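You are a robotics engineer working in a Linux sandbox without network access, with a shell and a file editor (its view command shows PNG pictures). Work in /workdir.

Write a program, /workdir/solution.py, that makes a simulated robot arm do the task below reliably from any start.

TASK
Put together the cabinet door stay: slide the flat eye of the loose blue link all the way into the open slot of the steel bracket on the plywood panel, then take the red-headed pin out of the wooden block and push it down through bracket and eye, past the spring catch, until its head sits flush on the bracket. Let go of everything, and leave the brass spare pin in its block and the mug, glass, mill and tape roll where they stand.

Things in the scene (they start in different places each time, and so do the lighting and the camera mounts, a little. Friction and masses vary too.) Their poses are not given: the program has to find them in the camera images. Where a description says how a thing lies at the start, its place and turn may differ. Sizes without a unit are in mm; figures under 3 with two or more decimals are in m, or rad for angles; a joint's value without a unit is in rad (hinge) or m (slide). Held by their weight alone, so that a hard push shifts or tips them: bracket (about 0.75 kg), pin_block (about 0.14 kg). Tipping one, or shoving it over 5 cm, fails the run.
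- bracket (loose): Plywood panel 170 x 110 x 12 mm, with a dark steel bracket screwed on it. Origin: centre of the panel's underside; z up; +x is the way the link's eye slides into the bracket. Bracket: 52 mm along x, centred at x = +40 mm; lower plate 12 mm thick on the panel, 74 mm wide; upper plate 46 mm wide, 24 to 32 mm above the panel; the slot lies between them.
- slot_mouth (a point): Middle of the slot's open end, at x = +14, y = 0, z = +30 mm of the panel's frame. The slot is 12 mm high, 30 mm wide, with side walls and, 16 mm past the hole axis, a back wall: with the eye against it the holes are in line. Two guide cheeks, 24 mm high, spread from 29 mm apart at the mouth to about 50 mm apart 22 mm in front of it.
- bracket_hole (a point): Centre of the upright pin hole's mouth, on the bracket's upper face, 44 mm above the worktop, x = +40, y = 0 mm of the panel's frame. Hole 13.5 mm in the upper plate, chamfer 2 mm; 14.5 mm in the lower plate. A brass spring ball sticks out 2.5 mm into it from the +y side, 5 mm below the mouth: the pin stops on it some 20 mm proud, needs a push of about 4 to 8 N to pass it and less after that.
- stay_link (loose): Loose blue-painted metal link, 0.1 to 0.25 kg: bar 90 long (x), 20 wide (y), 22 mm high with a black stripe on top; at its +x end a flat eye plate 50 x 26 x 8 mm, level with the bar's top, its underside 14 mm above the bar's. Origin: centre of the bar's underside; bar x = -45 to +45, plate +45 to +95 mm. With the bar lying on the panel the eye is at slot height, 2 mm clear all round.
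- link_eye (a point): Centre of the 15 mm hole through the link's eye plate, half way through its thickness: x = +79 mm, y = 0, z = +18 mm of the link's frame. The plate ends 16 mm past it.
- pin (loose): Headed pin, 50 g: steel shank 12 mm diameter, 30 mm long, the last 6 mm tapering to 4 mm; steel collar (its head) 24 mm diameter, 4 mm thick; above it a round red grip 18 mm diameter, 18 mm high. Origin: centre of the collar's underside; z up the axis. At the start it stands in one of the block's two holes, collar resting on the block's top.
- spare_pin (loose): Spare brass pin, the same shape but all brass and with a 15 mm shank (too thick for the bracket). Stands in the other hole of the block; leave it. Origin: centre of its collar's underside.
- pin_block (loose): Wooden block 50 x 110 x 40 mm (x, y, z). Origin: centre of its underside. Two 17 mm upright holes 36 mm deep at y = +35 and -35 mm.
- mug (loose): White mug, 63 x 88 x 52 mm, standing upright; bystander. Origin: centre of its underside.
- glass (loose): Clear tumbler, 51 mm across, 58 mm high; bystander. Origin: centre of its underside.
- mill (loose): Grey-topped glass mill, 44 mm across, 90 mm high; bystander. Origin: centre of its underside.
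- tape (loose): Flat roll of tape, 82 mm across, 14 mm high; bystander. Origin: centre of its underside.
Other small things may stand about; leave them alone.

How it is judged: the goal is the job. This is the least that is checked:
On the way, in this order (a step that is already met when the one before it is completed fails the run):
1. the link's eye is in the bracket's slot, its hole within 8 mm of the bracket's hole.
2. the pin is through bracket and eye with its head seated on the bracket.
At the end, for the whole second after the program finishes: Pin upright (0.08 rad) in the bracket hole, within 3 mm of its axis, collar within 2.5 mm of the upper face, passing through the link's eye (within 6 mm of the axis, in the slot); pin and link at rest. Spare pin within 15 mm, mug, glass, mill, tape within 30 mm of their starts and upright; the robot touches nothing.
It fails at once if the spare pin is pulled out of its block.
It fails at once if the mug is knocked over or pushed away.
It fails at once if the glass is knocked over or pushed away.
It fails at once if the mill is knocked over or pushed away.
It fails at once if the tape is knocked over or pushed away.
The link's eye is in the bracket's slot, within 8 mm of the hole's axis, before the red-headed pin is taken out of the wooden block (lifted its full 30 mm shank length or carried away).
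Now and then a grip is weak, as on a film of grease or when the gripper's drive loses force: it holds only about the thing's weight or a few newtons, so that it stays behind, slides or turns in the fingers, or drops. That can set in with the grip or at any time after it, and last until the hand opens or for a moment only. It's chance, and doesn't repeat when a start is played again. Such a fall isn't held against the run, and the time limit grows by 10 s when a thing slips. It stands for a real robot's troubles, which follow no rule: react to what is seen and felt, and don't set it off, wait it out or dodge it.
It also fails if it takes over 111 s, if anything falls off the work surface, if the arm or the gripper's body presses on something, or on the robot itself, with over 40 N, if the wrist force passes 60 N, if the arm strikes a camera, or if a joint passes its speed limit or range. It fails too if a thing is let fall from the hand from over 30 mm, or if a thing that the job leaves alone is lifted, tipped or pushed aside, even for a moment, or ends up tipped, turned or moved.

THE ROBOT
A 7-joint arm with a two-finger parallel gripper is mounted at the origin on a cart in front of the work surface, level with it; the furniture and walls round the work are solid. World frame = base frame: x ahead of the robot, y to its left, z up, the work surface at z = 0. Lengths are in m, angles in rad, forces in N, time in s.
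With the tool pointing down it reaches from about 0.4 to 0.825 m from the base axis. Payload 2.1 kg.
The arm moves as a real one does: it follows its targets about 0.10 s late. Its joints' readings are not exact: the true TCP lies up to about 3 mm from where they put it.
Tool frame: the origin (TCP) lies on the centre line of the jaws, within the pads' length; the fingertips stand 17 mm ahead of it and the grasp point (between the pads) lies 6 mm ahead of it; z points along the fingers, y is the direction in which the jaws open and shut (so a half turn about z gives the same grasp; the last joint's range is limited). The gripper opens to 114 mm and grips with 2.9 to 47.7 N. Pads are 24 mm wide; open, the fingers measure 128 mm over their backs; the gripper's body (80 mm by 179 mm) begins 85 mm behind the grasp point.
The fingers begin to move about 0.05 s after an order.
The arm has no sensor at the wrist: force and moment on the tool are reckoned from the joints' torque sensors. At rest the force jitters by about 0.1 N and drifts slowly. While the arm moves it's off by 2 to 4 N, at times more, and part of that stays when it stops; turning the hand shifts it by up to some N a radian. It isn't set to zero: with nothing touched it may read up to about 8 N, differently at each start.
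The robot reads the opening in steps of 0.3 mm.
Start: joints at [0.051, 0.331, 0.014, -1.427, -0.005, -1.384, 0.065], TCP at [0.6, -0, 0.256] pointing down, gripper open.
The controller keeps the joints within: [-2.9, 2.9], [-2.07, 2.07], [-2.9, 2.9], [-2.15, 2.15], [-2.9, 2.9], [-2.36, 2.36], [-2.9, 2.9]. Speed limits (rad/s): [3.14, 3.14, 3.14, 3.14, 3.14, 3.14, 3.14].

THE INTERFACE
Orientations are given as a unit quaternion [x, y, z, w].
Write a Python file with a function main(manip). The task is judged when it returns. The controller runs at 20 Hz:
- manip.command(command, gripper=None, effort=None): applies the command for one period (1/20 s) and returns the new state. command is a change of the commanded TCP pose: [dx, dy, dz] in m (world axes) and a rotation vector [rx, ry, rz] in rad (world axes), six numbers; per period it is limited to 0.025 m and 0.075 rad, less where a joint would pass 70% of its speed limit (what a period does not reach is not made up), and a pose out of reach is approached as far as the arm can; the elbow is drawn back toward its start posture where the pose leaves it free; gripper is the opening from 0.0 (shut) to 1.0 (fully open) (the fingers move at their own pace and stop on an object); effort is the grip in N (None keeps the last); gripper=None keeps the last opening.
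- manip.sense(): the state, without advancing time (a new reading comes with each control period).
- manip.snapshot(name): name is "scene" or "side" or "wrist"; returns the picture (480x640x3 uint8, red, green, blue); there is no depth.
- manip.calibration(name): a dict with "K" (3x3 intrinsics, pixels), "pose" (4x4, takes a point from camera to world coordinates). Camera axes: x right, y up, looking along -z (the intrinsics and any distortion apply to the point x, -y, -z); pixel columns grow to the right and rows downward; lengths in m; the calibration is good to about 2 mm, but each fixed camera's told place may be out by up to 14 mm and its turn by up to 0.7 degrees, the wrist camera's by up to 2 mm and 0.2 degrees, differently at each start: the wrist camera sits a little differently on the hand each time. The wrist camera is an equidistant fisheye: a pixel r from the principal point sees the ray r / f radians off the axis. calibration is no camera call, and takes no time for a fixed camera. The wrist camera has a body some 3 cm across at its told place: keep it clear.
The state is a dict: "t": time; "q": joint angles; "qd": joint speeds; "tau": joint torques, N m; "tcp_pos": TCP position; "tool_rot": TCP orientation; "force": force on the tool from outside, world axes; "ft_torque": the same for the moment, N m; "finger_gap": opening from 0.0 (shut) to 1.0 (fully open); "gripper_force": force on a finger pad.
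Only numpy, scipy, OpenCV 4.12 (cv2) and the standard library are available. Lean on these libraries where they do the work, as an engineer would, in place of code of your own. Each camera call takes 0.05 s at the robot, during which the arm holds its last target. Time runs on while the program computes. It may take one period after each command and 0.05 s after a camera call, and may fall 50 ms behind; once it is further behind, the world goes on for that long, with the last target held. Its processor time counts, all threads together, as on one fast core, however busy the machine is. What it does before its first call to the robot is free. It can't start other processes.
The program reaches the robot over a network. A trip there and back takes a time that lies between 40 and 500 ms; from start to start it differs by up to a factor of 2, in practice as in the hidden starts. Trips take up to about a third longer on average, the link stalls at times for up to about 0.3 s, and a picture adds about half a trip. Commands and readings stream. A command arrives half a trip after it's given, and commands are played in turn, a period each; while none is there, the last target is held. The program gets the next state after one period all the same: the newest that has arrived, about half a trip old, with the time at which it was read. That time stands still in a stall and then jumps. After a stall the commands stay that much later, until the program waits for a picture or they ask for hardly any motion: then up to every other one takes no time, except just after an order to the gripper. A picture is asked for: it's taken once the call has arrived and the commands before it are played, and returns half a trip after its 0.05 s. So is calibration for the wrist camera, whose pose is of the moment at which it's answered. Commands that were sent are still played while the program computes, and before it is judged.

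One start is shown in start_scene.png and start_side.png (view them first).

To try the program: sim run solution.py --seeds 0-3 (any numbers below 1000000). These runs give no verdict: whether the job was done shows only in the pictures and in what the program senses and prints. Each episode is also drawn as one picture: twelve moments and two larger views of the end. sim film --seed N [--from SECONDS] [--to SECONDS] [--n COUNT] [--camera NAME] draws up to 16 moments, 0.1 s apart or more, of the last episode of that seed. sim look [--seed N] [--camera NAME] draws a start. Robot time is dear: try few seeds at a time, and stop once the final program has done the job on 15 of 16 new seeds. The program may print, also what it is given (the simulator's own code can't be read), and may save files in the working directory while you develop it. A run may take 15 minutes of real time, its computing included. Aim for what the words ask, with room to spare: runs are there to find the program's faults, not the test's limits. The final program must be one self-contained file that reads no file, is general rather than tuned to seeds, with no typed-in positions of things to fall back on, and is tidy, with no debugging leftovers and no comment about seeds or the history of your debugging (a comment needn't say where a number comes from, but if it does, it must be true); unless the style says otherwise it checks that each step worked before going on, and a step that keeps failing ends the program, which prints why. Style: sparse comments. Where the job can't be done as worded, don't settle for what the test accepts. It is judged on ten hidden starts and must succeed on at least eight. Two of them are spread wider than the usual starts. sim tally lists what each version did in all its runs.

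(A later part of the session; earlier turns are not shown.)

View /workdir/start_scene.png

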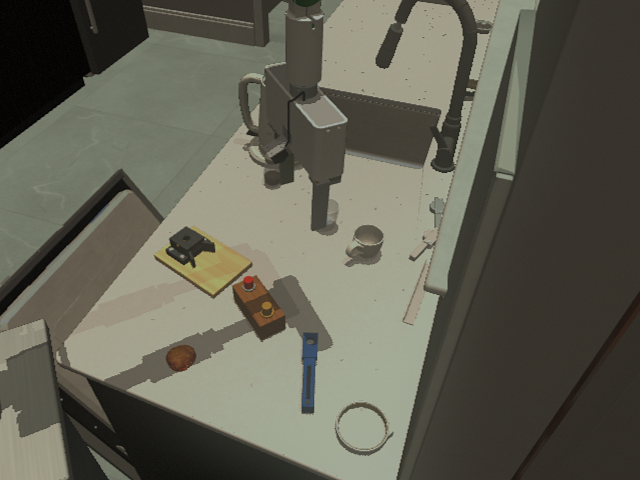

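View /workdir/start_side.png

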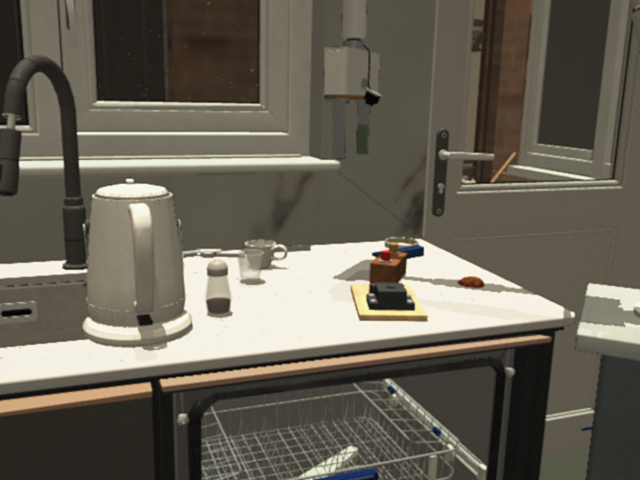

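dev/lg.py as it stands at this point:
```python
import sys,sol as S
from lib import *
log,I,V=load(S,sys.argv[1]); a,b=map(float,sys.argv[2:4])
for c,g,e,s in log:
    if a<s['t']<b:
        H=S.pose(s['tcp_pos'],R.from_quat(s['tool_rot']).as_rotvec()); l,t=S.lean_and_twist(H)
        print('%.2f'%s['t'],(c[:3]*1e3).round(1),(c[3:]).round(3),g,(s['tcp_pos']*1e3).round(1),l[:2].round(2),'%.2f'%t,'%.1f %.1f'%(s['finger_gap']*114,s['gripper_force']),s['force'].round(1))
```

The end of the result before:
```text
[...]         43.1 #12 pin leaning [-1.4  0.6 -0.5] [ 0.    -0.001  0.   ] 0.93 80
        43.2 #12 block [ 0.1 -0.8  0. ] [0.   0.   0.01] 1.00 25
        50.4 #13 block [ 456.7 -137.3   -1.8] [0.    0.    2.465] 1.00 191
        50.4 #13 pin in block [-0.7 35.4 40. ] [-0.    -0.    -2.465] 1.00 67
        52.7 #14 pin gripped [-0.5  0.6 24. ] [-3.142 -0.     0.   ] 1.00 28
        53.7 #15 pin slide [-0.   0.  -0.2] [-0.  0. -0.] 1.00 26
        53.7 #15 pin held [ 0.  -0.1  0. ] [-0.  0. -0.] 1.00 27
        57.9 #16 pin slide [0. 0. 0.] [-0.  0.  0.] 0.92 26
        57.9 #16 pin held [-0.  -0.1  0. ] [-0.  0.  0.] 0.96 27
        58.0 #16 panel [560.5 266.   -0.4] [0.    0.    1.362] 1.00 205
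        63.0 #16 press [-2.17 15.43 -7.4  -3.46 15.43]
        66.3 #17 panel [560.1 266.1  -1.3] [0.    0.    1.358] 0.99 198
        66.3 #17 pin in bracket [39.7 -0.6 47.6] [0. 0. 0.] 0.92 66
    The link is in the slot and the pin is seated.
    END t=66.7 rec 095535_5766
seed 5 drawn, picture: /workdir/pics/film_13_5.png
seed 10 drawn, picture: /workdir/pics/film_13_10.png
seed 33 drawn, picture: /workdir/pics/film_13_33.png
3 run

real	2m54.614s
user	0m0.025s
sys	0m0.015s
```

View /workdir/pics/film_13_5.png

```bash
cd /workdir/dev; python3 lg.py 095613 6.3 8.2 | cut -c1-150; echo; python3 lg.py 095613 22.0 24.8 | awk 'NR%2==0' | cut -c1-150; echo; python3 lg.py 095535 58 64 | awk 'NR%3==0' | cut -c1-150
```

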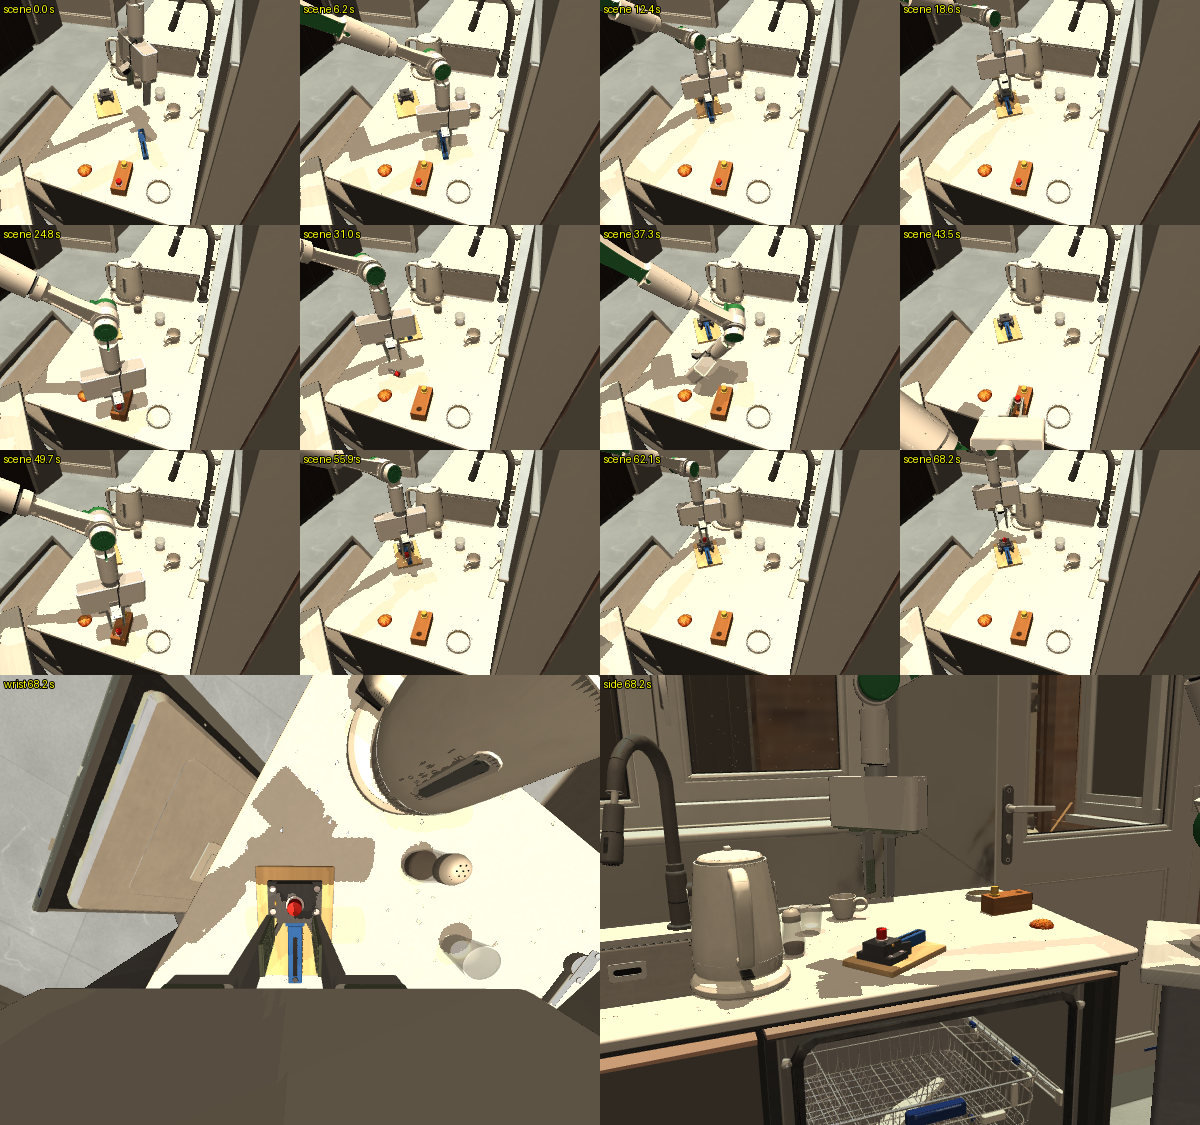

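```text
6.33 [0. 0. 0.] [0. 0. 0.] None [675.4 -71.   31.1] [ 0. -0.] 1.46 33.9 0.0 [-1.8 -1.6  3.7]
6.38 [0. 0. 0.] [0. 0. 0.] None [675.4 -70.9  28.3] [ 0. -0.] 1.46 33.9 0.0 [-0.8 -2.   3.1]
6.42 [0. 0. 0.] [0. 0. 0.] None [675.3 -70.9  25.6] [ 0. -0.] 1.46 33.9 0.0 [ 0.2 -2.5  3. ]
6.47 [0. 0. 0.] [0. 0. 0.] None [675.2 -70.8  23. ] [0. 0.] 1.46 33.9 0.0 [-0.  -2.6  3.3]
6.53 [0. 0. 0.] [0. 0. 0.] None [675.  -70.7  21.3] [0. 0.] 1.46 33.9 0.0 [ 0.5 -1.5  2.5]
6.58 [0. 0. 0.] [0. 0. 0.] None [675.  -70.7  20.7] [0. 0.] 1.46 33.9 0.0 [ 1.  -1.3  3. ]
6.62 [0. 0. 0.] [0. 0. 0.] None [675.  -70.7  20.6] [0. 0.] 1.46 33.9 0.0 [ 1.  -1.7  2.8]
6.63 [0. 0. 0.] [0. 0. 0.] 0.0 [675.  -70.7  20.6] [0. 0.] 1.46 33.9 0.0 [ 1.2 -1.6  2.5]
6.63 [0. 0. 0.] [0. 0. 0.] None [675.  -70.7  20.6] [0. 0.] 1.46 33.9 0.0 [ 1.2 -1.6  2.5]
6.78 [0. 0. 0.] [0. 0. 0.] None [674.7 -70.7  20.4] [0. 0.] 1.46 33.9 0.0 [ 1.6 -1.7  2.2]
6.83 [0. 0. 0.] [0. 0. 0.] None [674.6 -70.7  20.4] [0. 0.] 1.46 33.9 0.0 [ 1.7 -1.3  2.7]
6.88 [0. 0. 0.] [0. 0. 0.] None [674.5 -70.7  20.3] [0. 0.] 1.46 33.9 0.0 [ 1.5 -1.1  2.6]
6.92 [0. 0. 0.] [0. 0. 0.] None [674.4 -70.6  20.3] [0. 0.] 1.46 33.9 0.0 [ 1.3 -1.2  2.3]
6.97 [0. 0. 0.] [0. 0. 0.] None [674.4 -70.7  20.2] [0. 0.] 1.46 33.9 0.0 [ 1.4 -1.2  1.9]
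7.03 [0. 0. 0.] [0. 0. 0.] None [674.3 -70.7  20.1] [0. 0.] 1.46 32.4 0.0 [ 1.5 -1.5  1.7]
7.08 [0. 0. 0.] [0. 0. 0.] None [674.2 -70.7  20.1] [0. 0.] 1.46 27.6 0.0 [ 1.7 -1.8  1.8]
7.12 [0. 0. 0.] [0. 0. 0.] None [674.3 -70.7  20. ] [-0.  0.] 1.46 21.5 0.0 [ 2.2 -2.4  1.2]
7.17 [0. 0. 0.] [0. 0. 0.] None [674.2 -70.7  20. ] [0. 0.] 1.46 19.8 35.0 [ 0.2 -2.4  2.5]
7.22 [0. 0. 0.] [0. 0. 0.] None [674.2 -70.7  20. ] [0. 0.] 1.46 19.8 35.0 [ 0.2 -2.6  1.6]
7.28 [0. 0. 0.] [0. 0. 0.] None [674.2 -70.7  20. ] [0. 0.] 1.46 19.8 35.0 [ 0.1 -2.7  1.4]
7.33 [0.  0.  1.8] [0. 0. 0.] None [674.2 -70.7  20. ] [0. 0.] 1.46 19.8 35.0 [ 0.1 -2.9  1.2]
7.38 [0.  0.  3.5] [0. 0. 0.] None [674.3 -70.7  20. ] [0. 0.] 1.46 20.1 13.3 [ 0.1 -2.8  1. ]
7.42 [0.  0.  5.3] [0. 0. 0.] None [674.3 -70.7  20.1] [0. 0.] 1.46 20.1 11.0 [-0.  -2.7  0.9]
7.47 [0. 0. 7.] [0. 0. 0.] None [674.3 -70.7  20.1] [0. 0.] 1.46 20.1 10.8 [-0.1 -2.3  0.8]
7.53 [0. 0. 7.] [0. 0. 0.] None [674.3 -70.7  20.3] [0. 0.] 1.46 20.1 10.7 [-0.1 -2.8  0.5]
7.58 [0. 0. 7.] [0. 0. 0.] None [674.3 -70.7  20.4] [0. 0.] 1.46 20.1 10.7 [ 0.1 -2.5  0.5]
7.62 [0. 0. 7.] [0. 0. 0.] None [674.3 -70.7  20.5] [0. 0.] 1.46 20.1 10.7 [ 0.2 -2.9  0.1]
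7.67 [0. 0. 7.] [0. 0. 0.] None [674.3 -70.7  20.7] [0. 0.] 1.46 20.1 10.7 [ 0.3 -3.1  0.2]
7.72 [0. 0. 7.] [0. 0. 0.] None [674.3 -70.6  21.2] [0. 0.] 1.46 20.1 10.7 [ 0.1 -2.9 -0.4]
7.78 [0. 0. 7.] [0. 0. 0.] None [674.4 -70.5  22.9] [0. 0.] 1.46 20.1 10.7 [ 0.3 -1.4 -0.8]
7.83 [0.  0.  5.3] [0. 0. 0.] None [674.4 -70.6  27.4] [0. 0.] 1.46 20.1 10.7 [-0.6 -2.2 -1.7]
7.88 [0.  0.  3.5] [0. 0. 0.] None [674.3 -70.8  34.2] [0. 0.] 1.46 19.8 10.7 [ 2.1 -1.8 -1.3]
7.92 [0.  0.  1.8] [0. 0. 0.] None [674.4 -71.   42. ] [0. 0.] 1.46 13.8 0.0 [-0.6 -1.6  1.4]
7.97 [0. 0. 0.] [0. 0. 0.] 0.2982456140350877 [675.1 -71.1  50.1] [0. 0.] 1.46 4.9 0.0 [-1.1 -2.8  0.9]
8.03 [0. 0. 0.] [0. 0. 0.] None [676.  -71.1  57.9] [-0. -0.] 1.46 1.7 0.0 [-0.1 -0.3  0.8]
8.07 [0. 0. 0.] [0. 0. 0.] None [676.2 -71.   65.4] [-0. -0.] 1.46 0.6 0.0 [-1.7 -2.   1.6]
8.12 [0. 0. 0.] [0. 0. 0.] None [676.  -70.9  72.6] [-0. -0.] 1.46 0.6 0.0 [ 0.1 -1.5 -0.4]
8.18 [0. 0. 0.] [0. 0. 0.] None [676.  -70.9  79.4] [-0. -0.] 1.46 0.6 0.0 [-0.4 -2.9  0.4]

22.09 [0.4 1.8 0. ] [0. 0. 0.] None [602.3 166.5  32.6] [0. 0.] 1.06 19.8 35.0 [-0.2 -3.4  5.3]
22.19 [0.4 1.8 0. ] [ 0. -0.  0.] None [602.3 166.5  32.6] [0. 0.] 1.06 19.8 35.0 [-0.5 -3.2  5.1]
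22.29 [0.4 1.8 0. ] [0. 0. 0.] None [602.3 166.5  32.6] [0. 0.] 1.06 19.8 35.0 [-0.7 -3.3  5.2]
22.39 [0.4 1.8 0. ] [0. 0. 0.] None [602.4 166.5  32.6] [-0.  0.] 1.06 19.8 35.0 [-2.4 -4.4  6.7]
22.49 [0.4 1.8 0. ] [-0. -0.  0.] None [603.7 166.9  32.6] [-0.  0.] 1.06 19.8 35.0 [-2.5 -5.4  7.4]
22.59 [0.4 1.8 0. ] [ 0. -0.  0.] None [605.2 168.1  32.8] [-0.01  0.  ] 1.06 19.8 35.0 [-2.2 -5.7  8.6]
22.69 [0.4 1.8 0. ] [ 0.  0. -0.] None [605.8 169.4  32.8] [-0.01  0.  ] 1.06 19.8 35.0 [-3.8 -6.   9. ]
22.79 [0.2 0.7 0. ] [0. 0. 0.] None [606.2 170.6  32.9] [-0.01  0.01] 1.06 19.8 35.0 [-5.3 -6.8 11.6]
22.89 [0.2 0.7 0. ] [-0. -0.  0.] None [606.6 172.1  33. ] [-0.02  0.01] 1.06 19.8 35.0 [-6.3 -6.5 11.8]
22.99 [0.2 0.7 0. ] [0. 0. 0.] None [607.5 176.   33. ] [-0.02  0.01] 1.05 19.8 35.0 [-6.8 -7.1  9.9]
23.09 [0.2 0.7 0. ] [-0.  0. -0.] None [608.2 179.3  33. ] [-0.02  0.01] 1.05 19.8 35.0 [-7.1 -7.1  9.8]
23.19 [0.2 0.7 0. ] [-0. -0. -0.] None [608.4 179.4  33. ] [-0.02  0.01] 1.05 19.8 35.0 [-8.1 -7.5  9.7]
23.29 [0.2 0.7 0. ] [ 0.  0. -0.] None [609.8 180.7  33. ] [-0.02  0.  ] 1.04 19.8 35.0 [-5.9 -7.1  8.8]
23.39 [0. 0. 0.] [0. 0. 0.] None [610.3 183.   33. ] [-0.01  0.  ] 1.04 19.8 35.0 [-5.4 -5.9 10.2]
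23.49 [0. 0. 0.] [0. 0. 0.] None [610.9 185.3  33. ] [-0.01  0.  ] 1.04 19.8 35.0 [-4.6 -6.5  8.4]
23.59 [0. 0. 0.] [0. 0. 0.] None [611.3 187.2  32.9] [-0.01  0.  ] 1.04 19.8 35.0 [-2.8 -6.1  8.4]
23.69 [0. 0. 0.] [0. 0. 0.] None [611.6 188.6  32.9] [-0.01  0.  ] 1.03 19.8 35.0 [-2.2 -5.8  7.8]
23.79 [0. 0. 0.] [0. 0. 0.] None [611.7 189.1  32.9] [-0.01  0.  ] 1.03 19.8 35.0 [-2.4 -6.1  8.4]
23.89 [0. 0. 0.] [0. 0. 0.] None [611.7 189.1  32.9] [-0.01  0.  ] 1.03 19.8 35.0 [-2.3 -6.2  8.4]
23.99 [0. 0. 0.] [0. 0. 0.] None [612.1 189.9  32.6] [-0.01  0.  ] 1.03 21.0 0.0 [ 1.3 -5.3  2.1]
24.09 [0. 0. 0.] [0. 0. 0.] None [612.  196.9  31.2] [ 0. -0.] 1.02 30.7 0.0 [ 1.3 -3.7  2.9]
24.19 [0. 0. 0.] [0. 0. 0.] None [610.9 199.4  31. ] [ 0. -0.] 1.02 33.6 0.0 [-0.1 -2.8  3.8]
24.29 [0. 0. 0.] [0. 0. 0.] None [611.4 199.3  31.2] [ 0. -0.] 1.02 33.9 0.0 [-1.  -2.1  2.9]
24.39 [0.  0.  2.5] [0. 0. 0.] None [611.1 199.2  31.4] [ 0. -0.] 1.02 33.9 0.0 [-0.5 -1.3  2.9]
24.49 [0.  0.  2.5] [0. 0. 0.] None [611.  199.   31.5] [0. 0.] 1.02 33.9 0.0 [-1.5 -1.1  3. ]
24.59 [0.  0.  2.5] [0. 0. 0.] None [610.8 198.9  31.6] [0. 0.] 1.02 33.9 0.0 [-1.4 -1.1  3.6]
24.69 [0.  0.  2.5] [0. 0. 0.] None [610.1 198.6  33.3] [-0.  0.] 1.02 33.9 0.0 [-0.7 -0.6  2.6]
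24.79 [0.  0.  1.9] [0. 0. 0.] None [610.5 198.8  38.7] [-0.  0.] 1.02 33.9 0.0 [-1.4 -2.   0.4]

58.17 [ 0.1  0.  -1.7] [ 0.  0. -0.] None [567.4 305.7 111.6] [-0.  0.] 0.87 17.2 34.8 [-1.4 -6.4 -0.8]
58.33 [ 0.1  0.  -1.7] [ 0.  0. -0.] None [567.5 305.7 111.6] [-0.  0.] 0.87 17.2 34.8 [-1.8 -5.9 -1.2]
58.48 [0. 0. 0.] [ 0. -0. -0.] None [568.6 306.1 108.6] [ 0. -0.] 0.87 17.2 34.8 [-2.1 -6.5 -1.1]
58.62 [0. 0. 0.] [ 0. -0. -0.] None [569.7 306.8 103.8] [ 0. -0.] 0.87 17.2 34.8 [-2.4 -8.3  0.2]
58.77 [0. 0. 0.] [ 0. -0. -0.] None [568.9 306.3 100.1] [ 0. -0.] 0.87 17.2 34.8 [-3.3 -7.7 -0.1]
58.92 [0. 0. 0.] [ 0. -0. -0.] None [568.6 306.1  99.9] [ 0. -0.] 0.87 17.2 34.8 [-2.7 -7.1  0.4]
59.08 [ 0.   0.  -0.7] [ 0.  0. -0.] None [568.3 305.9  99.6] [ 0. -0.] 0.87 17.2 34.8 [-2.6 -7.2 -0.1]
59.23 [ 0.   0.  -0.7] [ 0.  0. -0.] None [567.9 305.7  99.3] [-0.  0.] 0.87 17.2 34.8 [-1.5 -6.2  0.6]
59.38 [ 0.   0.  -0.7] [ 0.  0. -0.] None [567.8 305.6  98.8] [-0.  0.] 0.87 17.2 34.8 [-1.9 -7.  -0. ]
59.52 [ 0.   0.  -0.7] [ 0.  0. -0.] None [568.4 305.9  97.1] [ 0. -0.] 0.87 17.2 34.8 [-2.3 -6.4  0.1]
59.67 [ 0.   0.  -0.7] [ 0.  0. -0.] None [568.9 306.2  95.4] [ 0. -0.] 0.87 17.2 34.8 [-2.9 -6.6  1.3]
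59.83 [ 0.   0.  -0.7] [ 0.  0. -0.] None [568.6 306.1  92.9] [ 0. -0.] 0.87 17.2 34.8 [-3.5 -4.   1.2]
59.98 [ 0.   0.  -0.7] [ 0.  0. -0.] None [568.  305.6  90.4] [-0.  0.] 0.87 17.2 34.8 [-1.9 -3.5  1.6]
60.12 [ 0.   0.  -0.7] [ 0.  0. -0.] None [567.5 305.2  88.2] [-0.  0.] 0.87 17.2 34.8 [-0.9 -5.4  0.8]
60.27 [ 0.   0.  -0.7] [ 0.  0. -0.] None [568.  304.8  86.2] [-0.  0.] 0.87 17.2 34.8 [-2.8 -6.8  3.4]
60.42 [ 0.   0.  -0.7] [ 0.  0. -0.] None [568.1 304.6  84.1] [-0.  0.] 0.87 17.2 34.9 [-4.4 -7.2  2.3]
60.58 [ 0.   0.  -0.7] [ 0.  0. -0.] None [568.1 304.6  81.6] [-0.  0.] 0.87 17.2 34.9 [-3.8 -7.4  1.8]
60.73 [ 0.   0.  -0.7] [ 0.  0. -0.] None [568.1 304.7  79.3] [-0.  0.] 0.87 17.2 34.9 [-3.2 -8.1  0.7]
60.88 [ 0.   0.  -0.7] [ 0.  0. -0.] None [568.1 304.8  76.9] [-0.  0.] 0.87 17.2 34.9 [-3.2 -8.7  3.1]
61.02 [ 0.   0.  -0.3] [ 0.  0. -0.] None [568.1 304.8  74.7] [-0.  0.] 0.87 17.2 34.9 [-4.6 -9.1  3. ]
61.17 [ 0.   0.  -0.3] [ 0.  0. -0.] None [568.1 304.8  72.4] [-0.  0.] 0.87 17.2 34.9 [-3.6 -8.5  4.1]
61.33 [ 0.   0.  -0.3] [ 0.  0. -0.] None [568.1 304.7  70.4] [-0.  0.] 0.87 17.2 34.9 [-3.5 -8.8  3.5]
61.48 [ 0.   0.  -0.3] [ 0.  0. -0.] None [568.1 304.8  69.5] [-0.  0.] 0.87 17.2 34.9 [-4.9 -9.2  3.4]
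61.62 [ 0.   0.  -0.3] [ 0.  0. -0.] None [568.1 304.8  68.6] [-0.  0.] 0.87 17.2 34.9 [-5.  -9.5  3.7]
61.77 [ 0.   0.  -0.3] [ 0.  0. -0.] None [568.1 304.8  67.7] [-0.  0.] 0.87 17.2 34.9 [-5.7 -9.7  3.5]
61.92 [ 0.   0.  -0.3] [ 0.  0. -0.] None [568.6 305.2  66.9] [-0. -0.] 0.87 17.2 34.9 [-4.9 -9.9  3.1]
62.08 [ 0.   0.  -0.3] [ 0.  0. -0.] None [568.6 305.2  66. ] [-0. -0.] 0.87 17.2 34.9 [ -5.4 -10.5   1.9]
62.23 [ 0.   0.  -0.3] [ 0.  0. -0.] None [568.6 305.2  65.6] [-0. -0.] 0.87 17.2 34.9 [-6.  -9.7  4.6]
62.38 [ 0.   0.  -0.3] [ 0.  0. -0.] None [568.6 305.1  65.6] [-0. -0.] 0.87 17.2 35.0 [-7.1 -9.7  7.7]
62.52 [ 0.   0.  -0.3] [ 0.  0. -0.] None [568.6 305.1  65.5] [-0. -0.] 0.87 17.2 35.0 [ -8.1 -10.2  10.4]
62.68 [0. 0. 0.] [ 0.  0. -0.] None [568.6 305.1  65.5] [-0. -0.] 0.87 17.2 35.1 [ -8.9 -10.4  13. ]
62.83 [0. 0. 0.] [ 0.  0. -0.] None [568.6 305.1  65.4] [-0. -0.] 0.87 17.2 35.2 [ -9.4 -10.8  15.5]
62.98 [0. 0. 0.] [ 0.  0. -0.] None [568.6 305.1  65.4] [-0. -0.] 0.87 17.2 35.2 [ -9.4 -10.9  15.5]
63.12 [ 0.1 -0.2  1. ] [-0. -0.  0.] None [568.6 305.1  65.4] [-0. -0.] 0.87 17.2 35.2 [ -9.1 -11.   15.8]
63.27 [0. 0. 0.] [-0.  0. -0.] None [568.6 305.1  65.4] [-0. -0.] 0.87 17.2 35.2 [ -9.3 -10.9  15.9]
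63.42 [0. 0. 0.] [-0.  0. -0.] None [568.6 305.1  65.4] [-0. -0.] 0.87 17.2 35.1 [ -8.9 -10.5  15.4]
63.58 [0. 0. 0.] [-0.  0. -0.] None [568.5 305.1  65.5] [-0. -0.] 0.87 17.2 35.1 [-6.8 -9.4 13.4]
63.73 [0. 0. 0.] [-0.  0. -0.] None [568.5 305.1  65.5] [-0. -0.] 0.87 17.2 35.1 [-6.6 -9.4 12.6]
63.88 [0. 0. 0.] [-0.  0. -0.] None [568.5 305.1  65.5] [-0. -0.] 0.87 17.2 35.1 [-6.5 -9.3 12.2]
```

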